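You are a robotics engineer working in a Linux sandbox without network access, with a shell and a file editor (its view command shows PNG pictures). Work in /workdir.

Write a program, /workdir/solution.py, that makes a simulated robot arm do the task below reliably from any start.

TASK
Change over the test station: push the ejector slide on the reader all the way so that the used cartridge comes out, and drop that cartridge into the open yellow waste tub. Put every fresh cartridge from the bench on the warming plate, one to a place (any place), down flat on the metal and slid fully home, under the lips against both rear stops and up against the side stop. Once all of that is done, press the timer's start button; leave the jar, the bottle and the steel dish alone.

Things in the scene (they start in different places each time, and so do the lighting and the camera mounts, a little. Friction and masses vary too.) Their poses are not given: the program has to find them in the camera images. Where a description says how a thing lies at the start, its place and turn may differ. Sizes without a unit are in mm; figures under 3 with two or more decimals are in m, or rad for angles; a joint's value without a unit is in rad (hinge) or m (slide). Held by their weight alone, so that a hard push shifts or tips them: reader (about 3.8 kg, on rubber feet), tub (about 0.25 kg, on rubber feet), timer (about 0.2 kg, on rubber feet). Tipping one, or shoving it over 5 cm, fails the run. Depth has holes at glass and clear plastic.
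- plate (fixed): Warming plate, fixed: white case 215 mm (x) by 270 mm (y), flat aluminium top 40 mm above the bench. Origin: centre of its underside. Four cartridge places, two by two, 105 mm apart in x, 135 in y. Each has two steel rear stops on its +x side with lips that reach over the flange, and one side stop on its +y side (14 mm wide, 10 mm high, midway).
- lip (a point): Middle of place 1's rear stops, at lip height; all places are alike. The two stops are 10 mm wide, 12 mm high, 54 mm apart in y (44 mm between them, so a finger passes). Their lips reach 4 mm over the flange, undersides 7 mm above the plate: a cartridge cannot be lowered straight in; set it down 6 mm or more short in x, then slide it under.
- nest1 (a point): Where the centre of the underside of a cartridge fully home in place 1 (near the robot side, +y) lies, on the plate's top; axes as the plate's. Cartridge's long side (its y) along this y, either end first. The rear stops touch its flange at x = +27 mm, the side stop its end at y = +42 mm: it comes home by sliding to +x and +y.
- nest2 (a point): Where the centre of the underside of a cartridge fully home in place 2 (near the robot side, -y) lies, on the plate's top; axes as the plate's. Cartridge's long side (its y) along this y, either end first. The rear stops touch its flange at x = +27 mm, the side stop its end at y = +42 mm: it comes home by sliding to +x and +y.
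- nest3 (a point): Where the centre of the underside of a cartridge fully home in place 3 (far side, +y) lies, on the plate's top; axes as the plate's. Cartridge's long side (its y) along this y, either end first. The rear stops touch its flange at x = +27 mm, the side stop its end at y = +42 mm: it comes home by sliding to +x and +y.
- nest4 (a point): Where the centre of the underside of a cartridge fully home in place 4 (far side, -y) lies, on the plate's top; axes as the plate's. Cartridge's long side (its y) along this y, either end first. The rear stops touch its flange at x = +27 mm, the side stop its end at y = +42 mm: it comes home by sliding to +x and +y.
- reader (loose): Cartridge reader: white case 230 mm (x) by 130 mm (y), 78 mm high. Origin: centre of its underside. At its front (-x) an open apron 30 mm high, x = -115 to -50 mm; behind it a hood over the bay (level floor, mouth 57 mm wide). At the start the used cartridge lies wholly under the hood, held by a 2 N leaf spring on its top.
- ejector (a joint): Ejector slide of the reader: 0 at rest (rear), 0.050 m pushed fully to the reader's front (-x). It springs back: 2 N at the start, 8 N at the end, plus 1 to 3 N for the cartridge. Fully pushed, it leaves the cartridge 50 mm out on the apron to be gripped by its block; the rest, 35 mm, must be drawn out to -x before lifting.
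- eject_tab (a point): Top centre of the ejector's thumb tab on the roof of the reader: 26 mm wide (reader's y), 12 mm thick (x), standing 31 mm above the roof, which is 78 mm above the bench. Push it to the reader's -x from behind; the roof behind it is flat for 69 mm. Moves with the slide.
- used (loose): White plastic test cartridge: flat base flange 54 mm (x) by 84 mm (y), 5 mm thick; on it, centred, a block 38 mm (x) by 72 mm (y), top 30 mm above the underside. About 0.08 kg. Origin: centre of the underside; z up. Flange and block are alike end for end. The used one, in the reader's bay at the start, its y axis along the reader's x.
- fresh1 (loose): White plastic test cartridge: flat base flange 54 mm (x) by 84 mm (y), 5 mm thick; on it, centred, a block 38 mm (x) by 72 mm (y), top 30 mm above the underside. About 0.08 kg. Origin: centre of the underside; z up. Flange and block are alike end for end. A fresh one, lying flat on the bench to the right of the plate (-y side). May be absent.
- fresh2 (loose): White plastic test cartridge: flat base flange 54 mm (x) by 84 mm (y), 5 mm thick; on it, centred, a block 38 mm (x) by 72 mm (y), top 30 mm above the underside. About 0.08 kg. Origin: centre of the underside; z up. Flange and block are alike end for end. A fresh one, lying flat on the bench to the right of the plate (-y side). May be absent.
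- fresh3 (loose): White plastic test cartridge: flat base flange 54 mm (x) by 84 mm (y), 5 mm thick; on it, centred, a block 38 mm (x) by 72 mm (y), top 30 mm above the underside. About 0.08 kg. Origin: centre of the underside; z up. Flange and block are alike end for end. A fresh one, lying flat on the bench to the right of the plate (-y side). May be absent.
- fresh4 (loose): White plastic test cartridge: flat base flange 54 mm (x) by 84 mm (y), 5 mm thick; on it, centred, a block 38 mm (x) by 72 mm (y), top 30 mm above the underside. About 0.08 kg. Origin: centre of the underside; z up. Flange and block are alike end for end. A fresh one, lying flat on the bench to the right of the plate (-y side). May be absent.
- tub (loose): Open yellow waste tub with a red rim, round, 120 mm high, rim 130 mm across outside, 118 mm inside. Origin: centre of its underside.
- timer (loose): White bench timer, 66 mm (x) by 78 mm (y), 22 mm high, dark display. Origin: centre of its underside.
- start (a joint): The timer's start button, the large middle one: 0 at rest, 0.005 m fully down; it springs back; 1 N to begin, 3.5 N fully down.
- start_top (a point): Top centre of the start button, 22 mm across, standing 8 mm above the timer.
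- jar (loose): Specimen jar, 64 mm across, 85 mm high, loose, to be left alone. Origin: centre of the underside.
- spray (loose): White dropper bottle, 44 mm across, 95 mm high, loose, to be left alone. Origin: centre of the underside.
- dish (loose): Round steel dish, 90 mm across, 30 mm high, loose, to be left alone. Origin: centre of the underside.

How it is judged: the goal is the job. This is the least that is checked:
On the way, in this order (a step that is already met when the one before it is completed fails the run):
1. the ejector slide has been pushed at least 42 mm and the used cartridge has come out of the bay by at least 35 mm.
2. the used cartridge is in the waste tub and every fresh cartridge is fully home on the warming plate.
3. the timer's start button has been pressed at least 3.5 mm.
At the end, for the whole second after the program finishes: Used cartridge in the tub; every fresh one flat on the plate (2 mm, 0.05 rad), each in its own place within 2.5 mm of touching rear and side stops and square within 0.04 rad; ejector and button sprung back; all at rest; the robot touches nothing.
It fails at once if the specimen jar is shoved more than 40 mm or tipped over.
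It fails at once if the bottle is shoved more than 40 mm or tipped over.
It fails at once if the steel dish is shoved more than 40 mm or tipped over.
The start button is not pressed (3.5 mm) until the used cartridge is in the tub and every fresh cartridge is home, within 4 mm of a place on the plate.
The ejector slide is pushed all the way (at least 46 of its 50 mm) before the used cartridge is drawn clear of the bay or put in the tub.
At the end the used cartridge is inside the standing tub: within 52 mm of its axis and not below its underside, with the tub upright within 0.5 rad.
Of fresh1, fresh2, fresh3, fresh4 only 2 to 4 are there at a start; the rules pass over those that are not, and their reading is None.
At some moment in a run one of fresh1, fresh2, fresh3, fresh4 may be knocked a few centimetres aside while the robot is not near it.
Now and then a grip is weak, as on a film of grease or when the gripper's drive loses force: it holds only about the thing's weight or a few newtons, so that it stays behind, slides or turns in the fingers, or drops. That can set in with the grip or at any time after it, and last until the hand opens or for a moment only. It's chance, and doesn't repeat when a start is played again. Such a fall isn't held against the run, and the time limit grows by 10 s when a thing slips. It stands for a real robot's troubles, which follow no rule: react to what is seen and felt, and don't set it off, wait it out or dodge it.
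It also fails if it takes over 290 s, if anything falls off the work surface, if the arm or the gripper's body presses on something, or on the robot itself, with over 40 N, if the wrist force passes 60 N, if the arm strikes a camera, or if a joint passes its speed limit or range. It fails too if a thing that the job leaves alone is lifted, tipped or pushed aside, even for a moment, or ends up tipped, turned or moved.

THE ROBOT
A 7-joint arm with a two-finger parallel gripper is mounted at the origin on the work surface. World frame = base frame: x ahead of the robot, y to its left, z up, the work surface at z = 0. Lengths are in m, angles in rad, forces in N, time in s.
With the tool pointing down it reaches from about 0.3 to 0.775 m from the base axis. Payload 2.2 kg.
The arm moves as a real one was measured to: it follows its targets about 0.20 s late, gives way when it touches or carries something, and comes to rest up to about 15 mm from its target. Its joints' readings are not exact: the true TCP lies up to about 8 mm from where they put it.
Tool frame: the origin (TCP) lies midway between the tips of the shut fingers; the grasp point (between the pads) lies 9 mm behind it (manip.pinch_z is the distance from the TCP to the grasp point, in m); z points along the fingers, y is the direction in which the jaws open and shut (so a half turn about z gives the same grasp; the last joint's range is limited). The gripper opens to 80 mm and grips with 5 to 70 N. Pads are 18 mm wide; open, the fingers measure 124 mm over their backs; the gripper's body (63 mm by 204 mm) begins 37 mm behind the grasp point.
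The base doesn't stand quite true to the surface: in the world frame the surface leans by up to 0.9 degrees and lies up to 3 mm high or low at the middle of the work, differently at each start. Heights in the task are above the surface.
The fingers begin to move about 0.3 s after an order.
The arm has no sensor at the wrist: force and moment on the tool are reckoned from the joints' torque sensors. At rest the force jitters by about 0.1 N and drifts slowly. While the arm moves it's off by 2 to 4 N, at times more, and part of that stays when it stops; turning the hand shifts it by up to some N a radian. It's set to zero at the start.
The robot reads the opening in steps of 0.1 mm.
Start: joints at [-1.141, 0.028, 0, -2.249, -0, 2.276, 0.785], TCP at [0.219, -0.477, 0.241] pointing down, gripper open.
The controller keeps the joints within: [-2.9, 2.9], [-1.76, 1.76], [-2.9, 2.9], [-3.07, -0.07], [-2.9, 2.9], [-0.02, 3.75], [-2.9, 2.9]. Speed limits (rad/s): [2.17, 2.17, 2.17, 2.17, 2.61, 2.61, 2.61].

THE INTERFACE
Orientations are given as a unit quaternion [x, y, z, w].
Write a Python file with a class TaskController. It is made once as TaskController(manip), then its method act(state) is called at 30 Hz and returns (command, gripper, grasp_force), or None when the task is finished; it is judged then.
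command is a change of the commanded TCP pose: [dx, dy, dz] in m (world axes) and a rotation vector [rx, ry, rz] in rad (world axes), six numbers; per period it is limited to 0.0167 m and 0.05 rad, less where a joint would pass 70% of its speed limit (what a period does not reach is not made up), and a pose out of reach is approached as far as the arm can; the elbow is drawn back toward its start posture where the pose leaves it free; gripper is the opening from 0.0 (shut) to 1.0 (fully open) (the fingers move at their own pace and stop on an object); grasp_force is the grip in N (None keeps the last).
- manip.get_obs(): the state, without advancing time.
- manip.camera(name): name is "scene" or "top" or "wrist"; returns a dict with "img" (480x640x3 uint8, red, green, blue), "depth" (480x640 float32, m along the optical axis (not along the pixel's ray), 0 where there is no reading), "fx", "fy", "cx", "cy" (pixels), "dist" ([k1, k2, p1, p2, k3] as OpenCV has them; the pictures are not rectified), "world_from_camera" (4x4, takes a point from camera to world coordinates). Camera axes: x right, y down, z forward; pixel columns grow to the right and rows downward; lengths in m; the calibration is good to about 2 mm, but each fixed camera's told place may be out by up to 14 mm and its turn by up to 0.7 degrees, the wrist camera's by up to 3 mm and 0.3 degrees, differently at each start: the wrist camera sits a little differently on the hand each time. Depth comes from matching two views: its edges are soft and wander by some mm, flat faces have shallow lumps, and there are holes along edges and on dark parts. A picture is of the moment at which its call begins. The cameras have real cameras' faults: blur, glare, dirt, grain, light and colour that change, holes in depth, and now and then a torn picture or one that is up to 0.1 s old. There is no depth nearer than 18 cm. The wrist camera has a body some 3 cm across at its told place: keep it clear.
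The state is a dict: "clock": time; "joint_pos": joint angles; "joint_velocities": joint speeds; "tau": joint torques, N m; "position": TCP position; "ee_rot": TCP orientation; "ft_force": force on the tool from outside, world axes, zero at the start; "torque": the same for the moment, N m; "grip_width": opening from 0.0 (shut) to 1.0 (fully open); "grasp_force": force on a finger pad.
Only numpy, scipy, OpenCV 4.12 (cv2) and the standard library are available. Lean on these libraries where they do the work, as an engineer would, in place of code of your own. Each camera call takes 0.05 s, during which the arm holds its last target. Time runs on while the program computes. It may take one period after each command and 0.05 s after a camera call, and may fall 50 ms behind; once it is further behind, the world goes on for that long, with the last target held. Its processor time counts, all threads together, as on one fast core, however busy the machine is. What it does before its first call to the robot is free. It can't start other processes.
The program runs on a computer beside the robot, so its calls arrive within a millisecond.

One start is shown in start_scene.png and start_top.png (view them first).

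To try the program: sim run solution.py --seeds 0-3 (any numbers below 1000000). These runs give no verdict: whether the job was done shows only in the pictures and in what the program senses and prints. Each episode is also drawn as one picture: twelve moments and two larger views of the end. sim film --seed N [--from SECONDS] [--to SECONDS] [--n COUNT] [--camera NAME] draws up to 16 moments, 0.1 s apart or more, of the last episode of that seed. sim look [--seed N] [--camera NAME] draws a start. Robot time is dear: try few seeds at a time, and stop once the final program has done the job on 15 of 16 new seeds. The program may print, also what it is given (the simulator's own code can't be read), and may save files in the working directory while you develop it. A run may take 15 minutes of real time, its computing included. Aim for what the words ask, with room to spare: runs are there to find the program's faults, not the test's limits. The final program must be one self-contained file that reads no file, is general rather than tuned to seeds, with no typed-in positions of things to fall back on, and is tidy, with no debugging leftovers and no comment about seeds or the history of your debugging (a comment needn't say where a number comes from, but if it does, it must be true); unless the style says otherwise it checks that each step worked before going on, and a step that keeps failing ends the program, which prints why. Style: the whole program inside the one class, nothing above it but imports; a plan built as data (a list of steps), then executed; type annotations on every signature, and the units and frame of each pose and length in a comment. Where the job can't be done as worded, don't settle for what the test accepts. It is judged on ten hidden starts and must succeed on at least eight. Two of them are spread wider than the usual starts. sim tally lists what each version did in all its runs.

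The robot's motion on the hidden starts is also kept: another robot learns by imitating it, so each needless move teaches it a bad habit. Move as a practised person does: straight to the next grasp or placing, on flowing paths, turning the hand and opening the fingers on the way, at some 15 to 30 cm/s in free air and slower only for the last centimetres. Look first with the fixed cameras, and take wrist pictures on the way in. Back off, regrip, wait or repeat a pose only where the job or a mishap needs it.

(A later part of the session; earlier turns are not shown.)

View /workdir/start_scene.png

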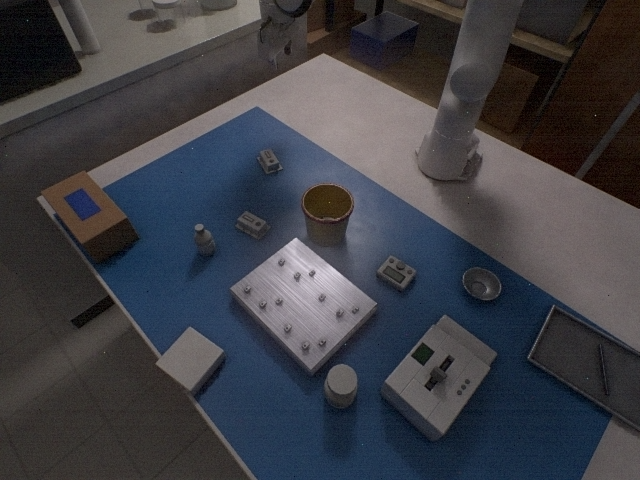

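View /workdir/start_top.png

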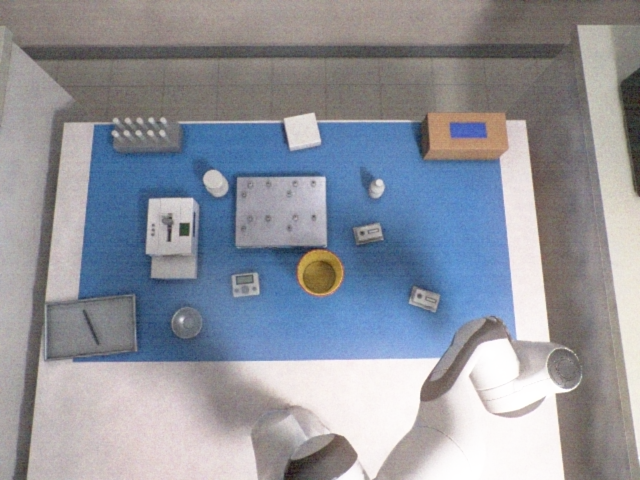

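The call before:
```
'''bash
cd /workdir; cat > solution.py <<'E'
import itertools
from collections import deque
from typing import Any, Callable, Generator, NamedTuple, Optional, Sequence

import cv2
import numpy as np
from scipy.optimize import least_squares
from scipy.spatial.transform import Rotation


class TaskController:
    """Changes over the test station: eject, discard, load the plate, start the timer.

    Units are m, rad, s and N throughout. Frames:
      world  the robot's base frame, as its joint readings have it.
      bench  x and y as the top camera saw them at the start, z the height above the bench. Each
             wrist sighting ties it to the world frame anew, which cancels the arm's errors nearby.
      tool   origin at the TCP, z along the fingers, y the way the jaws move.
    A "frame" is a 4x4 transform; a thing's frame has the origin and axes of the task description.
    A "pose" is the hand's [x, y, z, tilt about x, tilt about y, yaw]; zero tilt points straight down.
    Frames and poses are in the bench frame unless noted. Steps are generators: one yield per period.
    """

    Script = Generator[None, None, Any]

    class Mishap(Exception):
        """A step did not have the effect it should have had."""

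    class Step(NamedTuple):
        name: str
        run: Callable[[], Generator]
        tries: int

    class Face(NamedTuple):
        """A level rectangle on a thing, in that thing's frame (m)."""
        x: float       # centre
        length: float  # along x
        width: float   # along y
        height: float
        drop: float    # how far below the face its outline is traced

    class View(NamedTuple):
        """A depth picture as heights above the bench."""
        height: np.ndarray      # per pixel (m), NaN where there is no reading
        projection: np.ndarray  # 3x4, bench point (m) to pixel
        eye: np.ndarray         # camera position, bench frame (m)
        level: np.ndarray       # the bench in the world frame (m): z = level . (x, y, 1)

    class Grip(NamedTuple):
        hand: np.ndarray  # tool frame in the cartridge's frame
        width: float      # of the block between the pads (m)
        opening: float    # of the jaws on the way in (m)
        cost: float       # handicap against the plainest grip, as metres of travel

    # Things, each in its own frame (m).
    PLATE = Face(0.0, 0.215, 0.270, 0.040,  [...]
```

        turned = np.einsum("nij,pj->npi", self._rotation(line).as_matrix(), outline)
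        sideways = np.array([start[1] - goal[1], goal[0] - start[0]])
        routes = []
        for bend in (0, -0.15, 0.15, -0.3, 0.3) if self.held is not None else (0,):
            path = line.copy()
            path[:, :2] += bend * np.outer(np.sin(np.pi * share), sideways)
            floor = (heights[self._cells(turned + path[:, None, :3])] - turned[..., 2]).max(axis=1)
            floor[0] = max(floor[0], min(start[2] + 0.04, goal[2]))
            path[:, 2] = self._arch(np.maximum(floor, line[:, 2]))
            path = np.vstack([start, path, goal])
            length = np.linalg.norm(np.diff(path[:, :3], axis=0), axis=1).sum()
            beyond = max(np.linalg.norm(path[:, :2], axis=1).max() - 0.74, 0)
            routes.append((length + 4 * path[:, 2].max() + 10 * beyond, path))
        self._go(*((pose, self.CRUISE) for pose in min(routes, key=lambda route: route[0])[1][1:]))

    @staticmethod
    def _arch(floor: np.ndarray) -> np.ndarray:
        """The lowest concave curve that lies on or above evenly spaced heights."""
        arch = floor.copy()
        for i, j in itertools.combinations(range(len(floor)), 2):
            arch[i:j] = np.maximum(arch[i:j], floor[i] + (floor[j] - floor[i]) * np.arange(j - i) / (j - i))
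        return arch

    # ------------------------------------------------------------------ seeing

    def _calibrate_wrist(self) -> None:
        """Corrects the wrist camera's place by the open fingertips, which show as holes in its depth."""
        column, row, gap = self.FINGERTIPS
        middle, first, readings = round(column), round(row) - 30, []
        for _ in range(3):
            shot = self.manip.camera("wrist")
            near = cv2.medianBlur((shot["depth"][first:first + 90] == 0).astype(np.uint8), 5)
            top = int(np.argmax(near[:, middle - 130:middle + 130].sum(axis=1) > 36))
            left = middle + 0.5 - np.median(near[top + 8:top + 40, middle::-1].argmax(axis=1))
            right = middle - 0.5 + np.median(near[top + 8:top + 40, middle:].argmax(axis=1))
            tips = np.r_[int(left) - 32:int(left) - 8, int(right) + 8:int(right) + 32]
            readings.append(((left + right) / 2, first - 0.5 + np.median(near[:, tips].argmax(axis=0)), right - left))

        def midpoint(u: float, v: float, pixels: float) -> np.ndarray:
            ray = np.array([(u - shot["cx"]) / shot["fx"], (v - shot["cy"]) / shot["fy"], 1])
            return ray * shot["fx"] * self.MAX_OPENING / max(pixels, 1)

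        correction = midpoint(column, row, gap) - midpoint(*np.median(readings, axis=0))
        if np.linalg.norm(correction) < 0.006:
            self.mount = correction

    def _view(self, name: str, shift: np.ndarray) -> View:
        """Takes a picture and levels it on the bench; `shift` (m) is its told x, y minus the bench frame's."""
        shot = self.manip.camera(name)
        lens = np.array([[shot["fx"], 0, shot["cx"]], [0, shot["fy"], shot["cy"]], [0, 0, 1]])
        depth, camera = shot["depth"], shot["world_from_camera"]
        if np.any(shot["dist"]):
            maps = cv2.initUndistortRectifyMap(lens, shot["dist"], None, lens, depth.shape[::-1], cv2.CV_32FC1)
            depth = cv2.remap(depth, *maps, cv2.INTER_NEAREST)
        depth = cv2.medianBlur(depth, 3)
        if name == "wrist":
            camera = camera @ self._frame(*self.mount)
        rays = camera[:3, :3] @ np.linalg.inv(lens)
        v, u = np.mgrid[0:depth.shape[0]:8, 0:depth.shape[1]:8]
        sample = np.stack([u, v, np.ones_like(u)], axis=-1) * depth[::8, ::8, None]
        level = self._fit_level(sample[sample[..., 2] > 0] @ rays.T + camera[:3, 3])
        camera = np.linalg.inv(self._world_from_bench(level, shift)) @ camera
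        slope = (camera[2, :3] @ np.linalg.inv(lens)).astype(np.float32)
        v, u = (np.arange(n, dtype=np.float32) for n in depth.shape)
        height = depth * (slope[0] * u + (slope[1] * v + slope[2])[:, None]) + np.float32(camera[2, 3])
        height[depth == 0] = np.nan
        return self.View(height, lens @ np.linalg.inv(camera)[:3], camera[:3, 3], level)

    def _fixed_views(self) -> list[View]:
        return [self._view(name, shift) for name, shift in self.fixed_shift.items()]

    def _fit_level(self, points: np.ndarray) -> np.ndarray:
        """Plane of the bench, from world points (m) on it and on the plate's top."""
        far_corner = np.add(self.MAP_ORIGIN, np.multiply(self.MAP_SHAPE, self.CELL))
        points = points[np.all((points[:, :2] > self.MAP_ORIGIN) & (points[:, :2] < far_corner), axis=1)]
        terms = np.column_stack([points[:, :2], np.ones(len(points))])
        level = self.level.copy()
        rise = points[:, 2] - terms @ level
        if np.count_nonzero(abs(rise) < 0.028) < 50:
            return level
        level[2] += np.median(rise[abs(rise) < 0.028])
        for band in (0.015, 0.008, 0.005, 0.003):
            z = points[:, 2] - self.PLATE.height * (points[:, 2] - terms @ level > self.PLATE.height - 0.005)
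            on = abs(z - terms @ level) < band
            level = np.linalg.lstsq(terms[on], z[on], rcond=None)[0]
        return level

    @staticmethod
    def _points(view: View, mask: np.ndarray) -> np.ndarray:
        """Bench points (m) of the pixels in the mask."""
        v, u = np.nonzero(mask)
        rays = np.column_stack([u, v, np.ones(len(u))]) @ np.linalg.inv(view.projection[:, :3]).T
        return view.eye + rays * ((view.height[v, u] - view.eye[2]) / rays[:, 2])[:, None]

    @staticmethod
    def _sample(view: View, points: np.ndarray) -> np.ndarray:
        """Heights (m) that the view shows in the directions of a 2-D array of bench points (m)."""
        pixels = points @ view.projection[:, :3].T + view.projection[:, 3]
        pixels = (pixels[..., :2] / pixels[..., 2:]).astype(np.float32)
        return cv2.remap(view.height, pixels, None, cv2.INTER_NEAREST, borderValue=np.nan)

    @staticmethod
    def _evidence(views: Sequence[View], z: float, band: float, origin: Sequence[float],
                  shape: Sequence[int], cell: float) -> np.ndarray:
        """Grid at height z (m): +1 where a surface lies within `band` (m), -1 where the views look through."""
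        grid = np.array([[0, cell, origin[0]], [cell, 0, origin[1]], [0, 0, z], [0, 0, 1]])
        total, votes = np.zeros(shape, np.float32), np.zeros(shape, np.float32)
        for view in views:
            seen = cv2.warpPerspective(view.height, view.projection @ grid, tuple(shape[::-1]),
                                       flags=cv2.INTER_NEAREST | cv2.WARP_INVERSE_MAP, borderValue=np.nan)
            total += (abs(seen - z) <= band).astype(np.float32) - (seen < z - band)
            votes += seen <= z + band
        return total / np.maximum(votes, 1)

    @staticmethod
    def _score(evidence: np.ndarray, inside: np.ndarray, around: np.ndarray) -> np.ndarray:
        """How well a shape fits at each cell: 1 where it is all surface, with free space around it."""
        kernel = (inside / inside.sum() - around / around.sum()) / 2
        return cv2.filter2D(evidence, -1, kernel.astype(np.float32), borderType=cv2.BORDER_CONSTANT)

    def _match(self, evidence: np.ndarray, face: Face, turns: np.ndarray) -> tuple[np.ndarray, np.ndarray]:
        """For each cell of the evidence, the best score of the face centred there, and its yaw (rad)."""
        rim = 0.012
        half = int((np.hypot(face.length, face.width) / 2 + 1.5 * rim) / self.CELL)
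        x, y = np.mgrid[-half:half + 1, -half:half + 1] * self.CELL
        scores = []
        for turn in turns:
            outside = np.maximum(abs(x * np.cos(turn) + y * np.sin(turn)) - face.length / 2,
                                 abs(y * np.cos(turn) - x * np.sin(turn)) - face.width / 2)
            scores.append(self._score(evidence, outside < 0, (outside > 0) & (outside < rim)))
        return np.max(scores, axis=0), turns[np.argmax(scores, axis=0)]

    def _find(self, views: Sequence[View], face: Face, turns: np.ndarray, what: str) -> np.ndarray:
        """Frame of the thing on the bench whose face fits the views best."""
        evidence = self._evidence(views, face.height, 0.007, self.MAP_ORIGIN, self.MAP_SHAPE, self.CELL)
        scores, yaws = self._match(evidence, face, turns)
        best = np.unravel_index(scores.argmax(), scores.shape)
        if scores[best] < 0.45:
            raise self.Mishap(f"the {what} is not to be seen")
        return self._frame(*(self.MAP_ORIGIN + self.CELL * np.array(best)), 0, yaws[best]) @ self._frame(-face.x)

    def _find_tub(self, views: Sequence[View]) -> np.ndarray:
        """Frame of the tub, found as a ring just below the height of its rim."""
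        cell, shape = self.CELL / 2, tuple(2 * n for n in self.MAP_SHAPE)
        evidence = self._evidence(views, self.TUB_HEIGHT - 0.006, 0.018, self.MAP_ORIGIN, shape, cell)
        off_rim = abs(np.hypot(*np.mgrid[-45:46, -45:46] * cell) - self.TUB_RADIUS + 0.004)
        scores = self._score(evidence, off_rim < 0.005, (off_rim > 0.010) & (off_rim < 0.022))
        best = np.unravel_index(scores.argmax(), scores.shape)
        if scores[best] < 0.3:
            raise self.Mishap("the tub is not to be seen")
        return self._frame(*(self.MAP_ORIGIN + cell * np.array(best)))

    def _cartridges(self, views: Sequence[View], origin: Sequence[float], shape: Sequence[int]) -> list[np.ndarray]:
        """Rough frames of the cartridges that lie flat on the bench, in a window of cells from `origin` (m)."""
        evidence = self._evidence(views, self.BLOCK.height, 0.007, origin, shape, self.CELL)
        scores, yaws = self._match(evidence, self.BLOCK, np.radians(np.arange(-90, 90, 12)))
        found = []
        while scores.max() > 0.6:
            best = np.unravel_index(scores.argmax(), scores.shape)
            found.append(self._frame(*(origin + self.CELL * np.array(best)), 0, yaws[best]))
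            cv2.circle(scores, (int(best[1]), int(best[0])), round(0.048 / self.CELL), 0.0, -1)
        return found

    def _bench_cartridges(self, views: Sequence[View]) -> list[np.ndarray]:
        """Frames of the cartridges on the bench to the right of the plate's middle."""
        found = self._cartridges(views, self.MAP_ORIGIN, (self.MAP_SHAPE[0], self._cells(self.plate[:3, 3])[1]))
        return [self._refine(views, frame, self.BLOCK) for frame in found
                if np.linalg.norm((frame - self.timer)[:2, 3]) > 0.05 and np.linalg.norm(frame[:2, 3]) < 0.8]

    def _trace(self, view: View, frame: np.ndarray, face: Face, reach: float = 0.012) -> Optional[np.ndarray]:
        """Fits the face's outline to the view, from a guess of the thing's frame good to `reach` (m).

        Returns the better frame, or None if too little of the outline shows to pin it down.
        """
        along = np.linspace(-0.42, 0.42, 24)
        normals = np.repeat([(1, 0), (-1, 0), (0, 1), (0, -1)], len(along), axis=0)
        spots = (normals / 2 + np.tile(along, 4)[:, None] * normals[:, ::-1]) * (face.length, face.width)
        terms = np.column_stack([normals, spots[:, 0] * normals[:, 1] - spots[:, 1] * normals[:, 0]])
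        frame = frame @ self._frame(face.x)
        top = frame[2, 3] + face.height
        for span, band in ((reach, reach), (0.010, 0.004), (0.008, 0.002)):
            steps = np.arange(-span, span, 0.0005)
            outward = normals @ frame[:2, :2].T
            edge = spots @ frame[:2, :2].T + frame[:2, 3]
            # A side turned to the camera is traced part way down; a hidden one along its top edge.
            facing = np.sum(outward * (view.eye[:2] - edge), axis=1) > 0
            probes = np.empty((len(edge), len(steps), 3))
            probes[..., :2] = edge[:, None] + steps[:, None] * outward[:, None]
            probes[..., 2] = (top - face.drop * facing)[:, None]
            seen = self._sample(view, probes)
            on, free = (seen > top - face.drop) & (seen < top + 0.006), seen <= top - face.drop
            first_free = np.where(free & (on.cumsum(axis=1) > 0), steps, span).min(axis=1)
            last_on = np.where(on & (steps < first_free[:, None]), steps, -3 * span).max(axis=1)
            offsets = (first_free + last_on) / 2
            good = (first_free < span) & (first_free - last_on < 0.005)
            for limit in (band, band / 2, band / 2):
                if min(np.count_nonzero(good & (normals[:, axis] != 0)) for axis in (0, 1)) < 5:
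                    return None
                x, y, turn = np.linalg.lstsq(terms[good], offsets[good], rcond=None)[0]
                good &= abs(offsets - terms @ (x, y, turn)) < max(limit, 0.002)
            frame = frame @ self._frame(x, y, 0, turn)
        return frame @ self._frame(-face.x)

    def _refine(self, views: Sequence[View], frame: np.ndarray, face: Face) -> np.ndarray:
        """The mean of the frames traced in the views; the guess itself if none shows the outline."""
        traced = [found for view in views if (found := self._trace(view, frame, face)) is not None]
        mean = np.mean(traced or [frame], axis=0)
        return self._frame(*mean[:3, 3], self._yaw(mean))

    def _unevenness(self, view: View, frame: np.ndarray, face: Face) -> float:
        """How far (m) the worst quarter of the face lies from its proper height."""
        x, y = np.meshgrid(np.linspace(-0.35, 0.35, 10) * face.length, np.linspace(-0.4, 0.4, 10) * face.width)
        points = np.stack([x + face.x, y, np.full_like(x, face.height)], axis=-1) @ frame[:3, :3].T + frame[:3, 3]
        quarters = (self._sample(view, points) - points[..., 2]).reshape(2, 5, 2, 5).swapaxes(1, 2).reshape(4, -1)
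        return max((abs(np.nanmedian(quarter)) for quarter in quarters if np.isfinite(quarter).any()), default=np.inf)

    def _register(self, known: np.ndarray, seen: np.ndarray, gate: float = 0.04) -> np.ndarray:
        """Ties the bench frame to a sighting of a known thing, and returns the thing's new frame.

        A thing seen more than `gate` (m) from its known place has moved, and ties nothing.
        """
        offset = (seen - known)[:2, 3]
        if np.linalg.norm(offset) > gate:
            return seen
        self.shift = self.shift + offset
        self.carrot[:2] -= offset
        self.route.clear()
        return self._frame(*-offset) @ seen

    def _see_ejected(self, view: View) -> Optional[np.ndarray]:
        """Frame of the used cartridge, if it lies as far out on the apron as a full stroke leaves it."""
        reader = self._trace(view, self.reader, self.APRON)
        used = self._trace(view, self.used, self.BLOCK)
        if reader is None or used is None or self._within(reader, used[:3, 3])[0] > self.EJECTED_X + 0.0035:
            return None
        return used

    def _see_cartridge(self, view: View, expected: np.ndarray) -> Optional[np.ndarray]:
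        """Frame of the cartridge nearest to the expected one; notes any neighbour that has moved."""
        half = 36  # cells
        found = self._cartridges([view], expected[:2, 3] - half * self.CELL, (2 * half, 2 * half))
        known, result = [expected] + self.loose, None
        for frame in found:
            gaps = [np.linalg.norm((frame - other)[:2, 3]) for other in known]
            nearest = int(np.argmin(gaps))
            if nearest == 0 and result is None:
                flipped = frame[:3, 0] @ expected[:3, 0] < 0
                result = self._trace(view, frame @ self._frame(yaw=np.pi * flipped), self.BLOCK)
            elif nearest > 0 and 0.018 < gaps[nearest] < 0.07:
                self.loose[nearest - 1] = frame
        return result

    def _see_button(self, view: View) -> Optional[np.ndarray]:
        """Frame of the top of the start button."""
        cell, half = 0.001, 55
        origin = self.timer[:2, 3] - half * cell
        evidence = self._evidence([view], self.BUTTON_TOP, 0.003, origin, (2 * half, 2 * half), cell)
        radius = np.hypot(*np.mgrid[-16:17, -16:17] * cell)
        scores = self._score(evidence, radius < self.BUTTON_RADIUS, (radius > self.BUTTON_RADIUS) & (radius < 0.016))
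        best = np.unravel_index(scores.argmax(), scores.shape)
        return self._frame(*(origin + cell * np.array(best)), self.BUTTON_TOP) if scores[best] > 0.6 else None

    def _tub_holds_cartridge(self, view: View) -> bool:
        """Whether something stands well above the middle of the tub's floor."""
        points = self._points(view, (view.height > 0.015) & (view.height < self.TUB_HEIGHT))
        return np.count_nonzero(np.linalg.norm(points[:, :2] - self.tub[:2, 3], axis=1) < 0.028) > 300

    # ------------------------------------------------------------------ moving and feeling

    def _sense(self, state: dict) -> None:
        self.state = state
        frame = self._frame(*state["position"])
        frame[:3, :3] = Rotation.from_quat(state["ee_rot"]).as_matrix()
        pose = self._pose(frame)
        if not self.track:
            self.target = pose.copy()
            self.recent.extend([pose] * self.SMOOTHING)
            self.history.append((state["clock"] - self.PERIOD, pose))
        self.track.append((state["clock"], pose))
        self.force += 0.6 * (np.asarray(state["ft_force"]) - self.force)
        if not self.in_contact:
            self.tare += 0.12 * (self.force - self.tare)

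    def _servo(self) -> np.ndarray:
        """Advances along the route and returns this period's command (world frame).

        Feedback on the tracking error overcomes the joints' friction, except along `self.pushes`,
        where the target creeps on until the wanted force is felt.
        """
        now = self.state["clock"]
        periods = int(np.clip(round((now - self.history[-1][0]) / self.PERIOD), 1, 2))
        for _ in range(periods):
            self._advance()
        reference = np.mean(self.recent, axis=0)
        self.history.append((now, reference))
        times, poses = zip(*self.history)
        error = np.array([np.interp(now - self.LAG, times, axis) for axis in np.transpose(poses)]) - self.track[-1][1]
        change = self.GAIN_P * (error - self.error) + self.GAIN_I * self.PERIOD * np.clip(error, -0.02, 0.02)
        self.error = error
        for direction, force in self.pushes:
            speed = np.clip(0.005 * (force - self._resistance(direction)), -0.03, 0.03)
            change[:3] += direction * (speed * self.PERIOD - direction @ change[:3])
        self.trim = np.clip(self.trim + change, -0.06, 0.06)
        step = reference + self.trim - self.target
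        step /= max(1.0, np.linalg.norm(step[:3]) / 0.0160, np.linalg.norm(step[3:]) / 0.047)
        turn = self._rotation(self.target + step) * self._rotation(self.target).inv()
        self.target = self.target + step
        return np.r_[step[:3], turn.as_rotvec()]

    def _advance(self) -> None:
        """Moves the carrot one period along the route."""
        time_left = self.PERIOD
        while self.route and time_left > 0:
            goal, speed = self.route[0]
            gap = goal - self.carrot
            needed = max(np.linalg.norm(gap[:3]) / speed, np.linalg.norm(gap[3:]) / self.TURN_RATE, 1e-9)
            self.carrot = self.carrot + gap * min(time_left / needed, 1.0)
            time_left -= needed
            if time_left >= 0:
                self.route.popleft()
        position = self._world_from_bench(self.level, self.shift) @ np.r_[self.carrot[:3], 1]
        self.recent.append(np.r_[position[:3], self.carrot[3:] + (self.level[1], -self.level[0], 0)])

    def _go(self, *legs: tuple[np.ndarray, float]) -> None:
        """Adds legs (pose, speed in m/s) to the route."""
        self.route.extend(legs)

    def _halt(self) -> None:
        """Drops the route and any push, and takes the target back to where the hand is."""
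        self._hold_here()
        self.trim = np.clip(self.trim, -0.005, 0.005)

    def _hold_here(self) -> None:
        """Makes the hand's present position the one to hold, without moving the target."""
        here = np.r_[self.track[-1][1][:3], self.history[-1][1][3:]]
        self.route.clear()
        self.pushes = []
        self.carrot = self._to_bench(here)
        self.recent.extend([here] * self.SMOOTHING)
        self.history = deque([(time, here) for time, _ in self.history], maxlen=self.history.maxlen)
        self.trim, self.error = self.target - here, here - self.track[-1][1]

    def _push(self, pushes: list[tuple[np.ndarray, float]], travel: float = 0.012) -> Script:
        """Presses along each direction with its force (N). True once the hand stands firm within `travel` (m)."""
        self._hold_here()
        self.pushes = pushes
        start = self._hand()

        def too_far() -> bool:
            return any((self._hand() - start)[:3] @ direction > travel for direction, _ in pushes)

        firm = yield from self._until(lambda: too_far() or all(
            self._resistance(direction) > 0.8 * force - 0.5 and abs(self._speed(direction)) < 0.002
            for direction, force in pushes), 4.0)
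        return firm and not too_far()

    def _until(self, condition: Callable[[], bool], timeout: Optional[float] = None) -> Script:
        """Waits for the condition and says whether it came within `timeout` (s).

        Without a timeout the condition must come about, at the latest soon after the route's end.
        """
        deadline = self.state["clock"] + (timeout or 2.5)
        while not condition():
            if timeout is None and self.route:
                deadline = self.state["clock"] + 2.5
            if self.state["clock"] > deadline:
                if timeout is None:
                    raise self.Mishap("the hand did not get where it was sent")
                return False
            yield
            self._guard()
        return True

    def _guard(self) -> None:
        """Raises a mishap if the held cartridge is gone or the hand has run into something."""
        if self.held is not None and abs(self._width() - self.held.width) > 0.005:
            raise self.Mishap("the cartridge slipped out of the grip")
        if not self.in_contact and np.linalg.norm(self.force - self.tare) > self.BUMP_FORCE:
            raise self.Mishap("the hand ran into something")

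    def _hand(self) -> np.ndarray:
        """The hand's measured pose."""
        return self._to_bench(self.track[-1][1])

    def _width(self) -> float:
        """The jaws' measured opening (m)."""
        return self.state["grip_width"] * self.MAX_OPENING

    def _speed(self, direction: np.ndarray) -> float:
        """The hand's speed (m/s) along a direction, over the last few periods."""
        (then, before), (now, after) = self.track[0], self.track[-1]
        return (after - before)[:3] @ direction / (now - then)

    def _resistance(self, direction: np.ndarray) -> float:
        """Contact force (N) that opposes the hand along a direction."""
        return (self.tare - self.force) @ direction

    # ------------------------------------------------------------------ geometry

    @staticmethod
    def _frame(x: float = 0.0, y: float = 0.0, z: float = 0.0, yaw: float = 0.0) -> np.ndarray:
        c, s = np.cos(yaw), np.sin(yaw)
        return np.array([[c, -s, 0, x], [s, c, 0, y], [0, 0, 1, z], [0, 0, 0, 1]])

    @staticmethod
    def _pointing_down() -> np.ndarray:
        """Tool frame with the fingers straight down and the wrist camera on the +x side."""
        return np.diag([1.0, -1.0, -1.0, 1.0])

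    @staticmethod
    def _yaw(frame: np.ndarray) -> float:
        return np.arctan2(frame[1, 0], frame[0, 0])

    @staticmethod
    def _within(frame: np.ndarray, point: np.ndarray) -> np.ndarray:
        """A point's (or a pose's) position (m) in the frame's own coordinates."""
        return (point[:3] - frame[:3, 3]) @ frame[:3, :3]

    @staticmethod
    def _rotation(pose: np.ndarray) -> Rotation:
        """The tool's orientation at a pose, or at each of an array of poses."""
        return (Rotation.from_rotvec(pose[..., 3:] * (1, 1, 0)) * Rotation.from_rotvec(pose[..., 3:] * (0, 0, 1))
                * Rotation.from_quat([1, 0, 0, 0]))

    def _matrix(self, pose: np.ndarray) -> np.ndarray:
        """Tool frame of a pose."""
        frame = self._frame(*pose[:3])
        frame[:3, :3] = self._rotation(pose).as_matrix()
        return frame

    @staticmethod
    def _pose(frame: np.ndarray) -> np.ndarray:
        """Pose of a tool frame, its yaw within the turn that the last joint can make."""
        up = -frame[:3, 2]
        tilt = np.array([-up[1], up[0]]) / np.sinc(np.arccos(np.clip(up[2], -1, 1)) / np.pi)
        yaw = np.arctan2(frame[1, 0] + frame[0, 1], frame[0, 0] - frame[1, 1])
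        middle = np.arctan2(frame[1, 3], frame[0, 3]) + np.pi / 4
        return np.r_[frame[:3, 3], tilt, middle + (yaw - middle + np.pi) % (2 * np.pi) - np.pi]

    @staticmethod
    def _world_from_bench(level: np.ndarray, shift: np.ndarray) -> np.ndarray:
        return np.array([[1, 0, 0, shift[0]], [0, 1, 0, shift[1]],
                         [level[0], level[1], 1, level @ (*shift, 1)], [0, 0, 0, 1]])

    def _to_bench(self, pose: np.ndarray) -> np.ndarray:
        """A world pose in the bench frame."""
        return pose - (*self.shift, self.level @ (*pose[:2], 1), self.level[1], -self.level[0], 0)
E
sed -i 's/^import itertools/import functools\nimport itertools/' solution.py
python3 - <<'E'
s=open('/workdir/solution.py').read()
s=s.replace("""        self.fixtures = self._map_fixtures(views)
        yield""","""        self.fixtures = self._map_fixtures(views)
        self.carrot = self._hand()
        yield""")
s=s.replace("""            self.target = pose.copy()
""","""            self.target, self.carrot = pose.copy(), pose.copy()
""")
s=s.replace("""        self.track.append((state["clock"], pose))""","""        self.track.append((state["clock"], pose))""")
open('/workdir/solution.py','w').write(s)
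E
cat > off.py <<'E'
from lib import *
import time,sys,importlib
from solution import TaskController as TC
np.set_printoptions(precision=1,suppress=True,linewidth=170)
class M:
    def __init__(s,d): s.d=d;s.k=0
    def camera(s,n): s.k+=1;return s.d[n][s.k%len(s.d[n])]
def xy(c,f): return np.r_[f[:2,3]*1e3,np.degrees(c._yaw(f))]
ims=[]
seeds=range(int(sys.argv[1]),int(sys.argv[2]))
for i in seeds:
    d=load(i);c=TC(M(d));c._sense(d['st']);t=time.process_time()
    try: next(c._survey())
    except c.Mishap as e: print(i,'FAIL',e);continue
    print(i,'%.2fs'%(time.process_time()-t),'mount',c.mount*1e3,'sh',c.fixed_shift['scene']*1e3,'P',xy(c,c.plate),'R',xy(c,c.reader),'tub',xy(c,c.tub)[:2],'T',xy(c,c.timer),len(c.loose))
    im=cv2.resize(col(c._obstacles(),np.ones(c.MAP_SHAPE,bool))[::-1,::-1],None,fx=1.6,fy=1.6,interpolation=0);cv2.putText(im,str(i),(5,15),0,.5,(255,255,255));ims.append(im)
    c.carrot=np.r_[c.tub[:2,3],.16,0,0,0]
    while c.loose:
        k=min(c.loose,key=lambda k:np.linalg.norm(k[:2,3]-c.carrot[:2]));c.loose=[o for o in c.loose if o is not k]
        t=time.process_time();g,p=c._best_job(k);t=time.process_time()-t
        room=c._room(c._obstacles());goal=c._set_down(p,k)@g.hand
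        a,b=c._crowding(room,k@g.hand,c._hand_points(g.opening)),c._crowding(room,goal,c._hand_points(None))
        if a+b>0 or g.cost>.25 or len(sys.argv)>3: print('     ',xy(c,k),'place',p,'w',g.width,'cost %.2f yaw %.0f crowd %.2f %.2f  %.0fms'%(g.cost,np.degrees(c._pose(k@g.hand)[5]),a,b,t*1e3))
        c.filled.append(p);c.carrot=c._pose(goal)
while len(ims)%4: ims.append(ims[0]*0)
cv2.imwrite('pics/a.png',np.vstack([np.hstack(ims[k:k+4]) for k in range(0,len(ims),4)]))
E
OMP_NUM_THREADS=1 python3 off.py 0 16 v
```

View /workdir/pics/a.png

```text
0 0.29s mount [-1.  -1.6 -0.5] sh [-15.7   2.1] P [627.2  11.4  -6.2] R [552.9 307.2  -0.6] tub [414. 136.] T [449.2 -36.2 -12. ] 4
      [ 464.3 -183.2    0.2] place 0 w 0.072 cost 0.25 yaw 0 crowd 0.00 0.00  29ms
      [ 578.3 -191.6   13.7] place 2 w 0.038 cost 0.00 yaw -76 crowd 0.00 0.00  22ms
      [ 557.9 -338.1    3.9] place 3 w 0.038 cost 0.00 yaw -86 crowd 0.00 0.00  11ms
      [ 460.  -386.    26.3] place 1 w 0.038 cost 0.00 yaw -64 crowd 0.00 0.00  7ms
1 0.30s mount [ 2.1 -0.7 -0.1] sh [ 16.1 -17.3] P [645.8   9.    5.6] R [501.6 286.2  -6.7] tub [446. -46.] T [448.6  96.2 -17. ] 2
      [ 468.8 -196.1   23.8] place 2 w 0.038 cost 0.18 yaw -66 crowd 0.48 0.00  16ms
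      [ 393.1 -312.1    1.4] place 3 w 0.038 cost 0.00 yaw -89 crowd 0.00 0.00  7ms
2 0.33s mount [-0.2 -1.6 -1.8] sh [-16.6   9.3] P [659.3  17.9  -5.1] R [521.4 301.2 -13.3] tub [434. -30.] T [417.7 171.6  -0. ] 4
      [ 545.9 -184.5   24.8] place 2 w 0.038 cost 0.00 yaw -65 crowd 0.00 0.00  24ms
      [ 624.2 -339.1   -1.5] place 3 w 0.038 cost 0.00 yaw -92 crowd 0.00 0.00  19ms
      [ 468.6 -336.7   -0.7] place 1 w 0.072 cost 0.25 yaw -1 crowd 0.00 0.00  12ms
      [ 387.1 -245.8   -3.3] place 0 w 0.038 cost 0.00 yaw -93 crowd 0.00 0.00  6ms
3 0.32s mount [ 0.   2.1 -2.5] sh [3.3 1.7] P [643.7  23.4  -4.8] R [533.  324.6 -10.5] tub [408. 134.] T [432.4 -78.6 -19.6] 3
      [ 406.6 -260.    -4.1] place 1 w 0.038 cost 0.00 yaw 86 crowd 0.00 0.00  16ms
      [ 608.3 -244.3   18.1] place 3 w 0.072 cost 0.41 yaw 18 crowd 0.00 0.00  10ms
      [ 551.8 -357.8  -27.9] place 2 w 0.038 cost 0.00 yaw 62 crowd 0.00 0.00  6ms
4 0.39s mount [-0.3  0.3  0.2] sh [ 7.1 13.8] P [649.3   3.3   1.5] R [536.5 364.  -10.7] tub [456. 120.] T [440.5 -27.5   4. ] 4
      [ 568.5 -215.5   26. ] place 2 w 0.038 cost 0.18 yaw -64 crowd 0.48 0.00  31ms
      [ 632.4 -315.7   15. ] place 3 w 0.038 cost 0.18 yaw -75 crowd 0.00 0.00  23ms
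      [ 458.9 -262.3    3.8] place 0 w 0.072 cost 0.25 yaw 4 crowd 0.00 0.00  15ms
      [ 438.3 -417.3  -30.6] place 1 w 0.038 cost 0.00 yaw 59 crowd 0.00 0.00  8ms
5 0.39s mount [-1.   3.2 -1.1] sh [8.7 1.1] P [638.2  16.8  -3. ] R [552.3 316.8 -14. ] tub [426. -98.] T [456.  184.1  13. ] 2
      [ 430.5 -324.5  -15.4] place 0 w 0.038 cost 0.00 yaw 75 crowd 0.00 0.00  20ms
      [ 536.1 -377.9   -3.7] place 3 w 0.038 cost 0.00 yaw 86 crowd 0.00 0.00  13ms
6 0.39s mount [ 1.  -0.6  0.2] sh [10.6  6.9] P [655.5  18.2   3.9] R [506.6 300.8  -7.4] tub [460. 108.] T [417.9 -43.2   7.5] 2
      [ 434.  -208.8   -2.1] place 1 w 0.038 cost 0.00 yaw 88 crowd 0.00 0.00  21ms
      [ 578.6 -288.4  -11. ] place 3 w 0.038 cost 0.00 yaw 79 crowd 0.00 0.00  13ms
7 0.40s mount [-0.9 -0.3  2.1] sh [15.3  9.7] P [631.2  18.3  -1. ] R [557.1 373.5  -7.2] tub [434. -26.] T [429.2 161.4  23.2] 3
      [ 551.1 -172.6   14.4] place 2 w 0.038 cost 0.00 yaw -76 crowd 0.00 0.00  25ms
      [ 601.8 -347.6   11.8] place 3 w 0.038 cost 0.00 yaw -78 crowd 0.00 0.00  18ms
      [ 464.7 -374.2   -6.5] place 0 w 0.038 cost 0.00 yaw -96 crowd 0.00 0.12  11ms
8 0.38s mount [ 0.8  0.1 -0.5] sh [-5.8 11.2] P [627.4   2.3  -3.2] R [552.2 345.9   2.6] tub [426. -84.] T [448.8  62.9  -2.6] 3
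      [ 464.1 -214.7   25.1] place 0 w 0.038 cost 0.00 yaw -65 crowd 0.00 0.00  25ms
      [ 607.4 -238.8  -12. ] place 1 w 0.072 cost 0.25 yaw 168 crowd 0.00 0.00  18ms
      [ 448.  -337.4  -18.9] place 3 w 0.038 cost 0.00 yaw 71 crowd 0.00 0.00  10ms
9 0.32s mount [-1.2 -0.1  0.2] sh [-19.    1.5] P [659.7 -29.5   3. ] R [605.6 318.9   5.1] tub [446. 136.] T [424.2 -52.8  -7.5] 4
      [ 499.4 -196.8  -15.8] place 0 w 0.038 cost 0.00 yaw 74 crowd 0.00 0.00  21ms
      [ 651.1 -255.2    9.4] place 3 w 0.072 cost 0.41 yaw 9 crowd 0.00 0.00  14ms
      [ 600.2 -395.    11. ] place 2 w 0.038 cost 0.00 yaw -79 crowd 0.00 0.00  9ms
      [ 463.1 -349.4    5.3] place 1 w 0.038 cost 0.00 yaw -85 crowd 0.00 0.00  5ms
10 0.32s mount [-0.9 -1.4 -2.5] sh [ 11.2 -11.3] P [582.3 -23.5  -5.5] R [476.7 290.  -10.9] tub [392. -66.] T [409.6  95.2   8. ] 4
      [ 430.9 -276.9   17.8] place 1 w 0.072 cost 0.25 yaw 18 crowd 0.00 0.12  26ms
      [ 590.3 -254.5  -12.9] place 3 w 0.038 cost 0.18 yaw 77 crowd 0.12 0.00  21ms
      [ 555.4 -376.1    0. ] place 2 w 0.038 cost 0.00 yaw 90 crowd 0.00 0.00  12ms
      [ 425.1 -413.3  -24.8] place 0 w 0.038 cost 0.00 yaw 65 crowd 0.00 0.00  6ms
11 0.29s mount [ 1.8 -1.  -2.5] sh [5.6 9.7] P [642.1 -19.5  -5.3] R [585.9 295.6   2.4] tub [410. -74.] T [429.5 154.1 -14.8] 4
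      [ 369.3 -221.9   -7.4] place 0 w 0.038 cost 0.00 yaw -97 crowd 0.00 0.00  18ms
      [ 539.6 -223.5   -9.5] place 2 w 0.038 cost 0.00 yaw -100 crowd 0.00 0.00  13ms
      [ 593.5 -389.9   13.5] place 1 w 0.072 cost 0.25 yaw 14 crowd 0.00 0.00  9ms
      [ 459.1 -358.9    1.1] place 3 w 0.038 cost 0.00 yaw -89 crowd 0.00 0.00  5ms
12 0.29s mount [0.2 1.1 2.1] sh [ 2.5 -7.1] P [654.9  73.1  -3.9] R [589.3 327.4 -12.6] tub [424. 116.] T [438.8 -23.7  -6.5] 2
      [ 493.5 -146.6    7.7] place 1 w 0.038 cost 0.00 yaw -82 crowd 0.00 0.00  13ms
      [ 398.2 -286.8   24.2] place 3 w 0.038 cost 0.18 yaw -66 crowd 0.12 0.00  7ms
13 0.32s mount [-1.6 -0.6  0.2] sh [-15.5  -8.3] P [612.9  -7.8  -1.9] R [485.5 346.4 -15.2] tub [420. -64.] T [417.7  95.2   4.6] 2
      [ 608.8 -232.3    1.7] place 1 w 0.072 cost 0.25 yaw 2 crowd 0.00 0.00  15ms
      [ 614.3 -357.6    2.1] place 3 w 0.038 cost 0.00 yaw -88 crowd 0.00 0.00  11ms
14 0.28s mount [2.8 0.2 1.2] sh [-5.1 -4.1] P [634.7  69.9  -4.4] R [503.2 320.5  -7.7] tub [418. -16.] T [460.4 182.8   5.8] 2
      [ 546.2 -161.    14.5] place 3 w 0.038 cost 0.00 yaw -76 crowd 0.00 0.00  12ms
      [ 381.1 -239.8   19.2] place 1 w 0.072 cost 0.25 yaw 19 crowd 0.00 0.00  7ms
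15 0.26s mount [-0.5 -1.  -0.5] sh [ 4.6 -2.3] P [613.3  34.7   4.8] R [521.7 338.5   0.1] tub [424. -80.] T [423.4 182.1  15.4] 3
      [ 484.  -236.2   16.3] place 0 w 0.038 cost 0.18 yaw -74 crowd 0.00 0.00  14ms
      [ 617.3 -177.6   15.3] place 1 w 0.072 cost 0.25 yaw 15 crowd 0.48 0.00  10ms
      [ 539.6 -369.9  -12.8] place 3 w 0.038 cost 0.00 yaw 77 crowd 0.00 0.00  6ms
```

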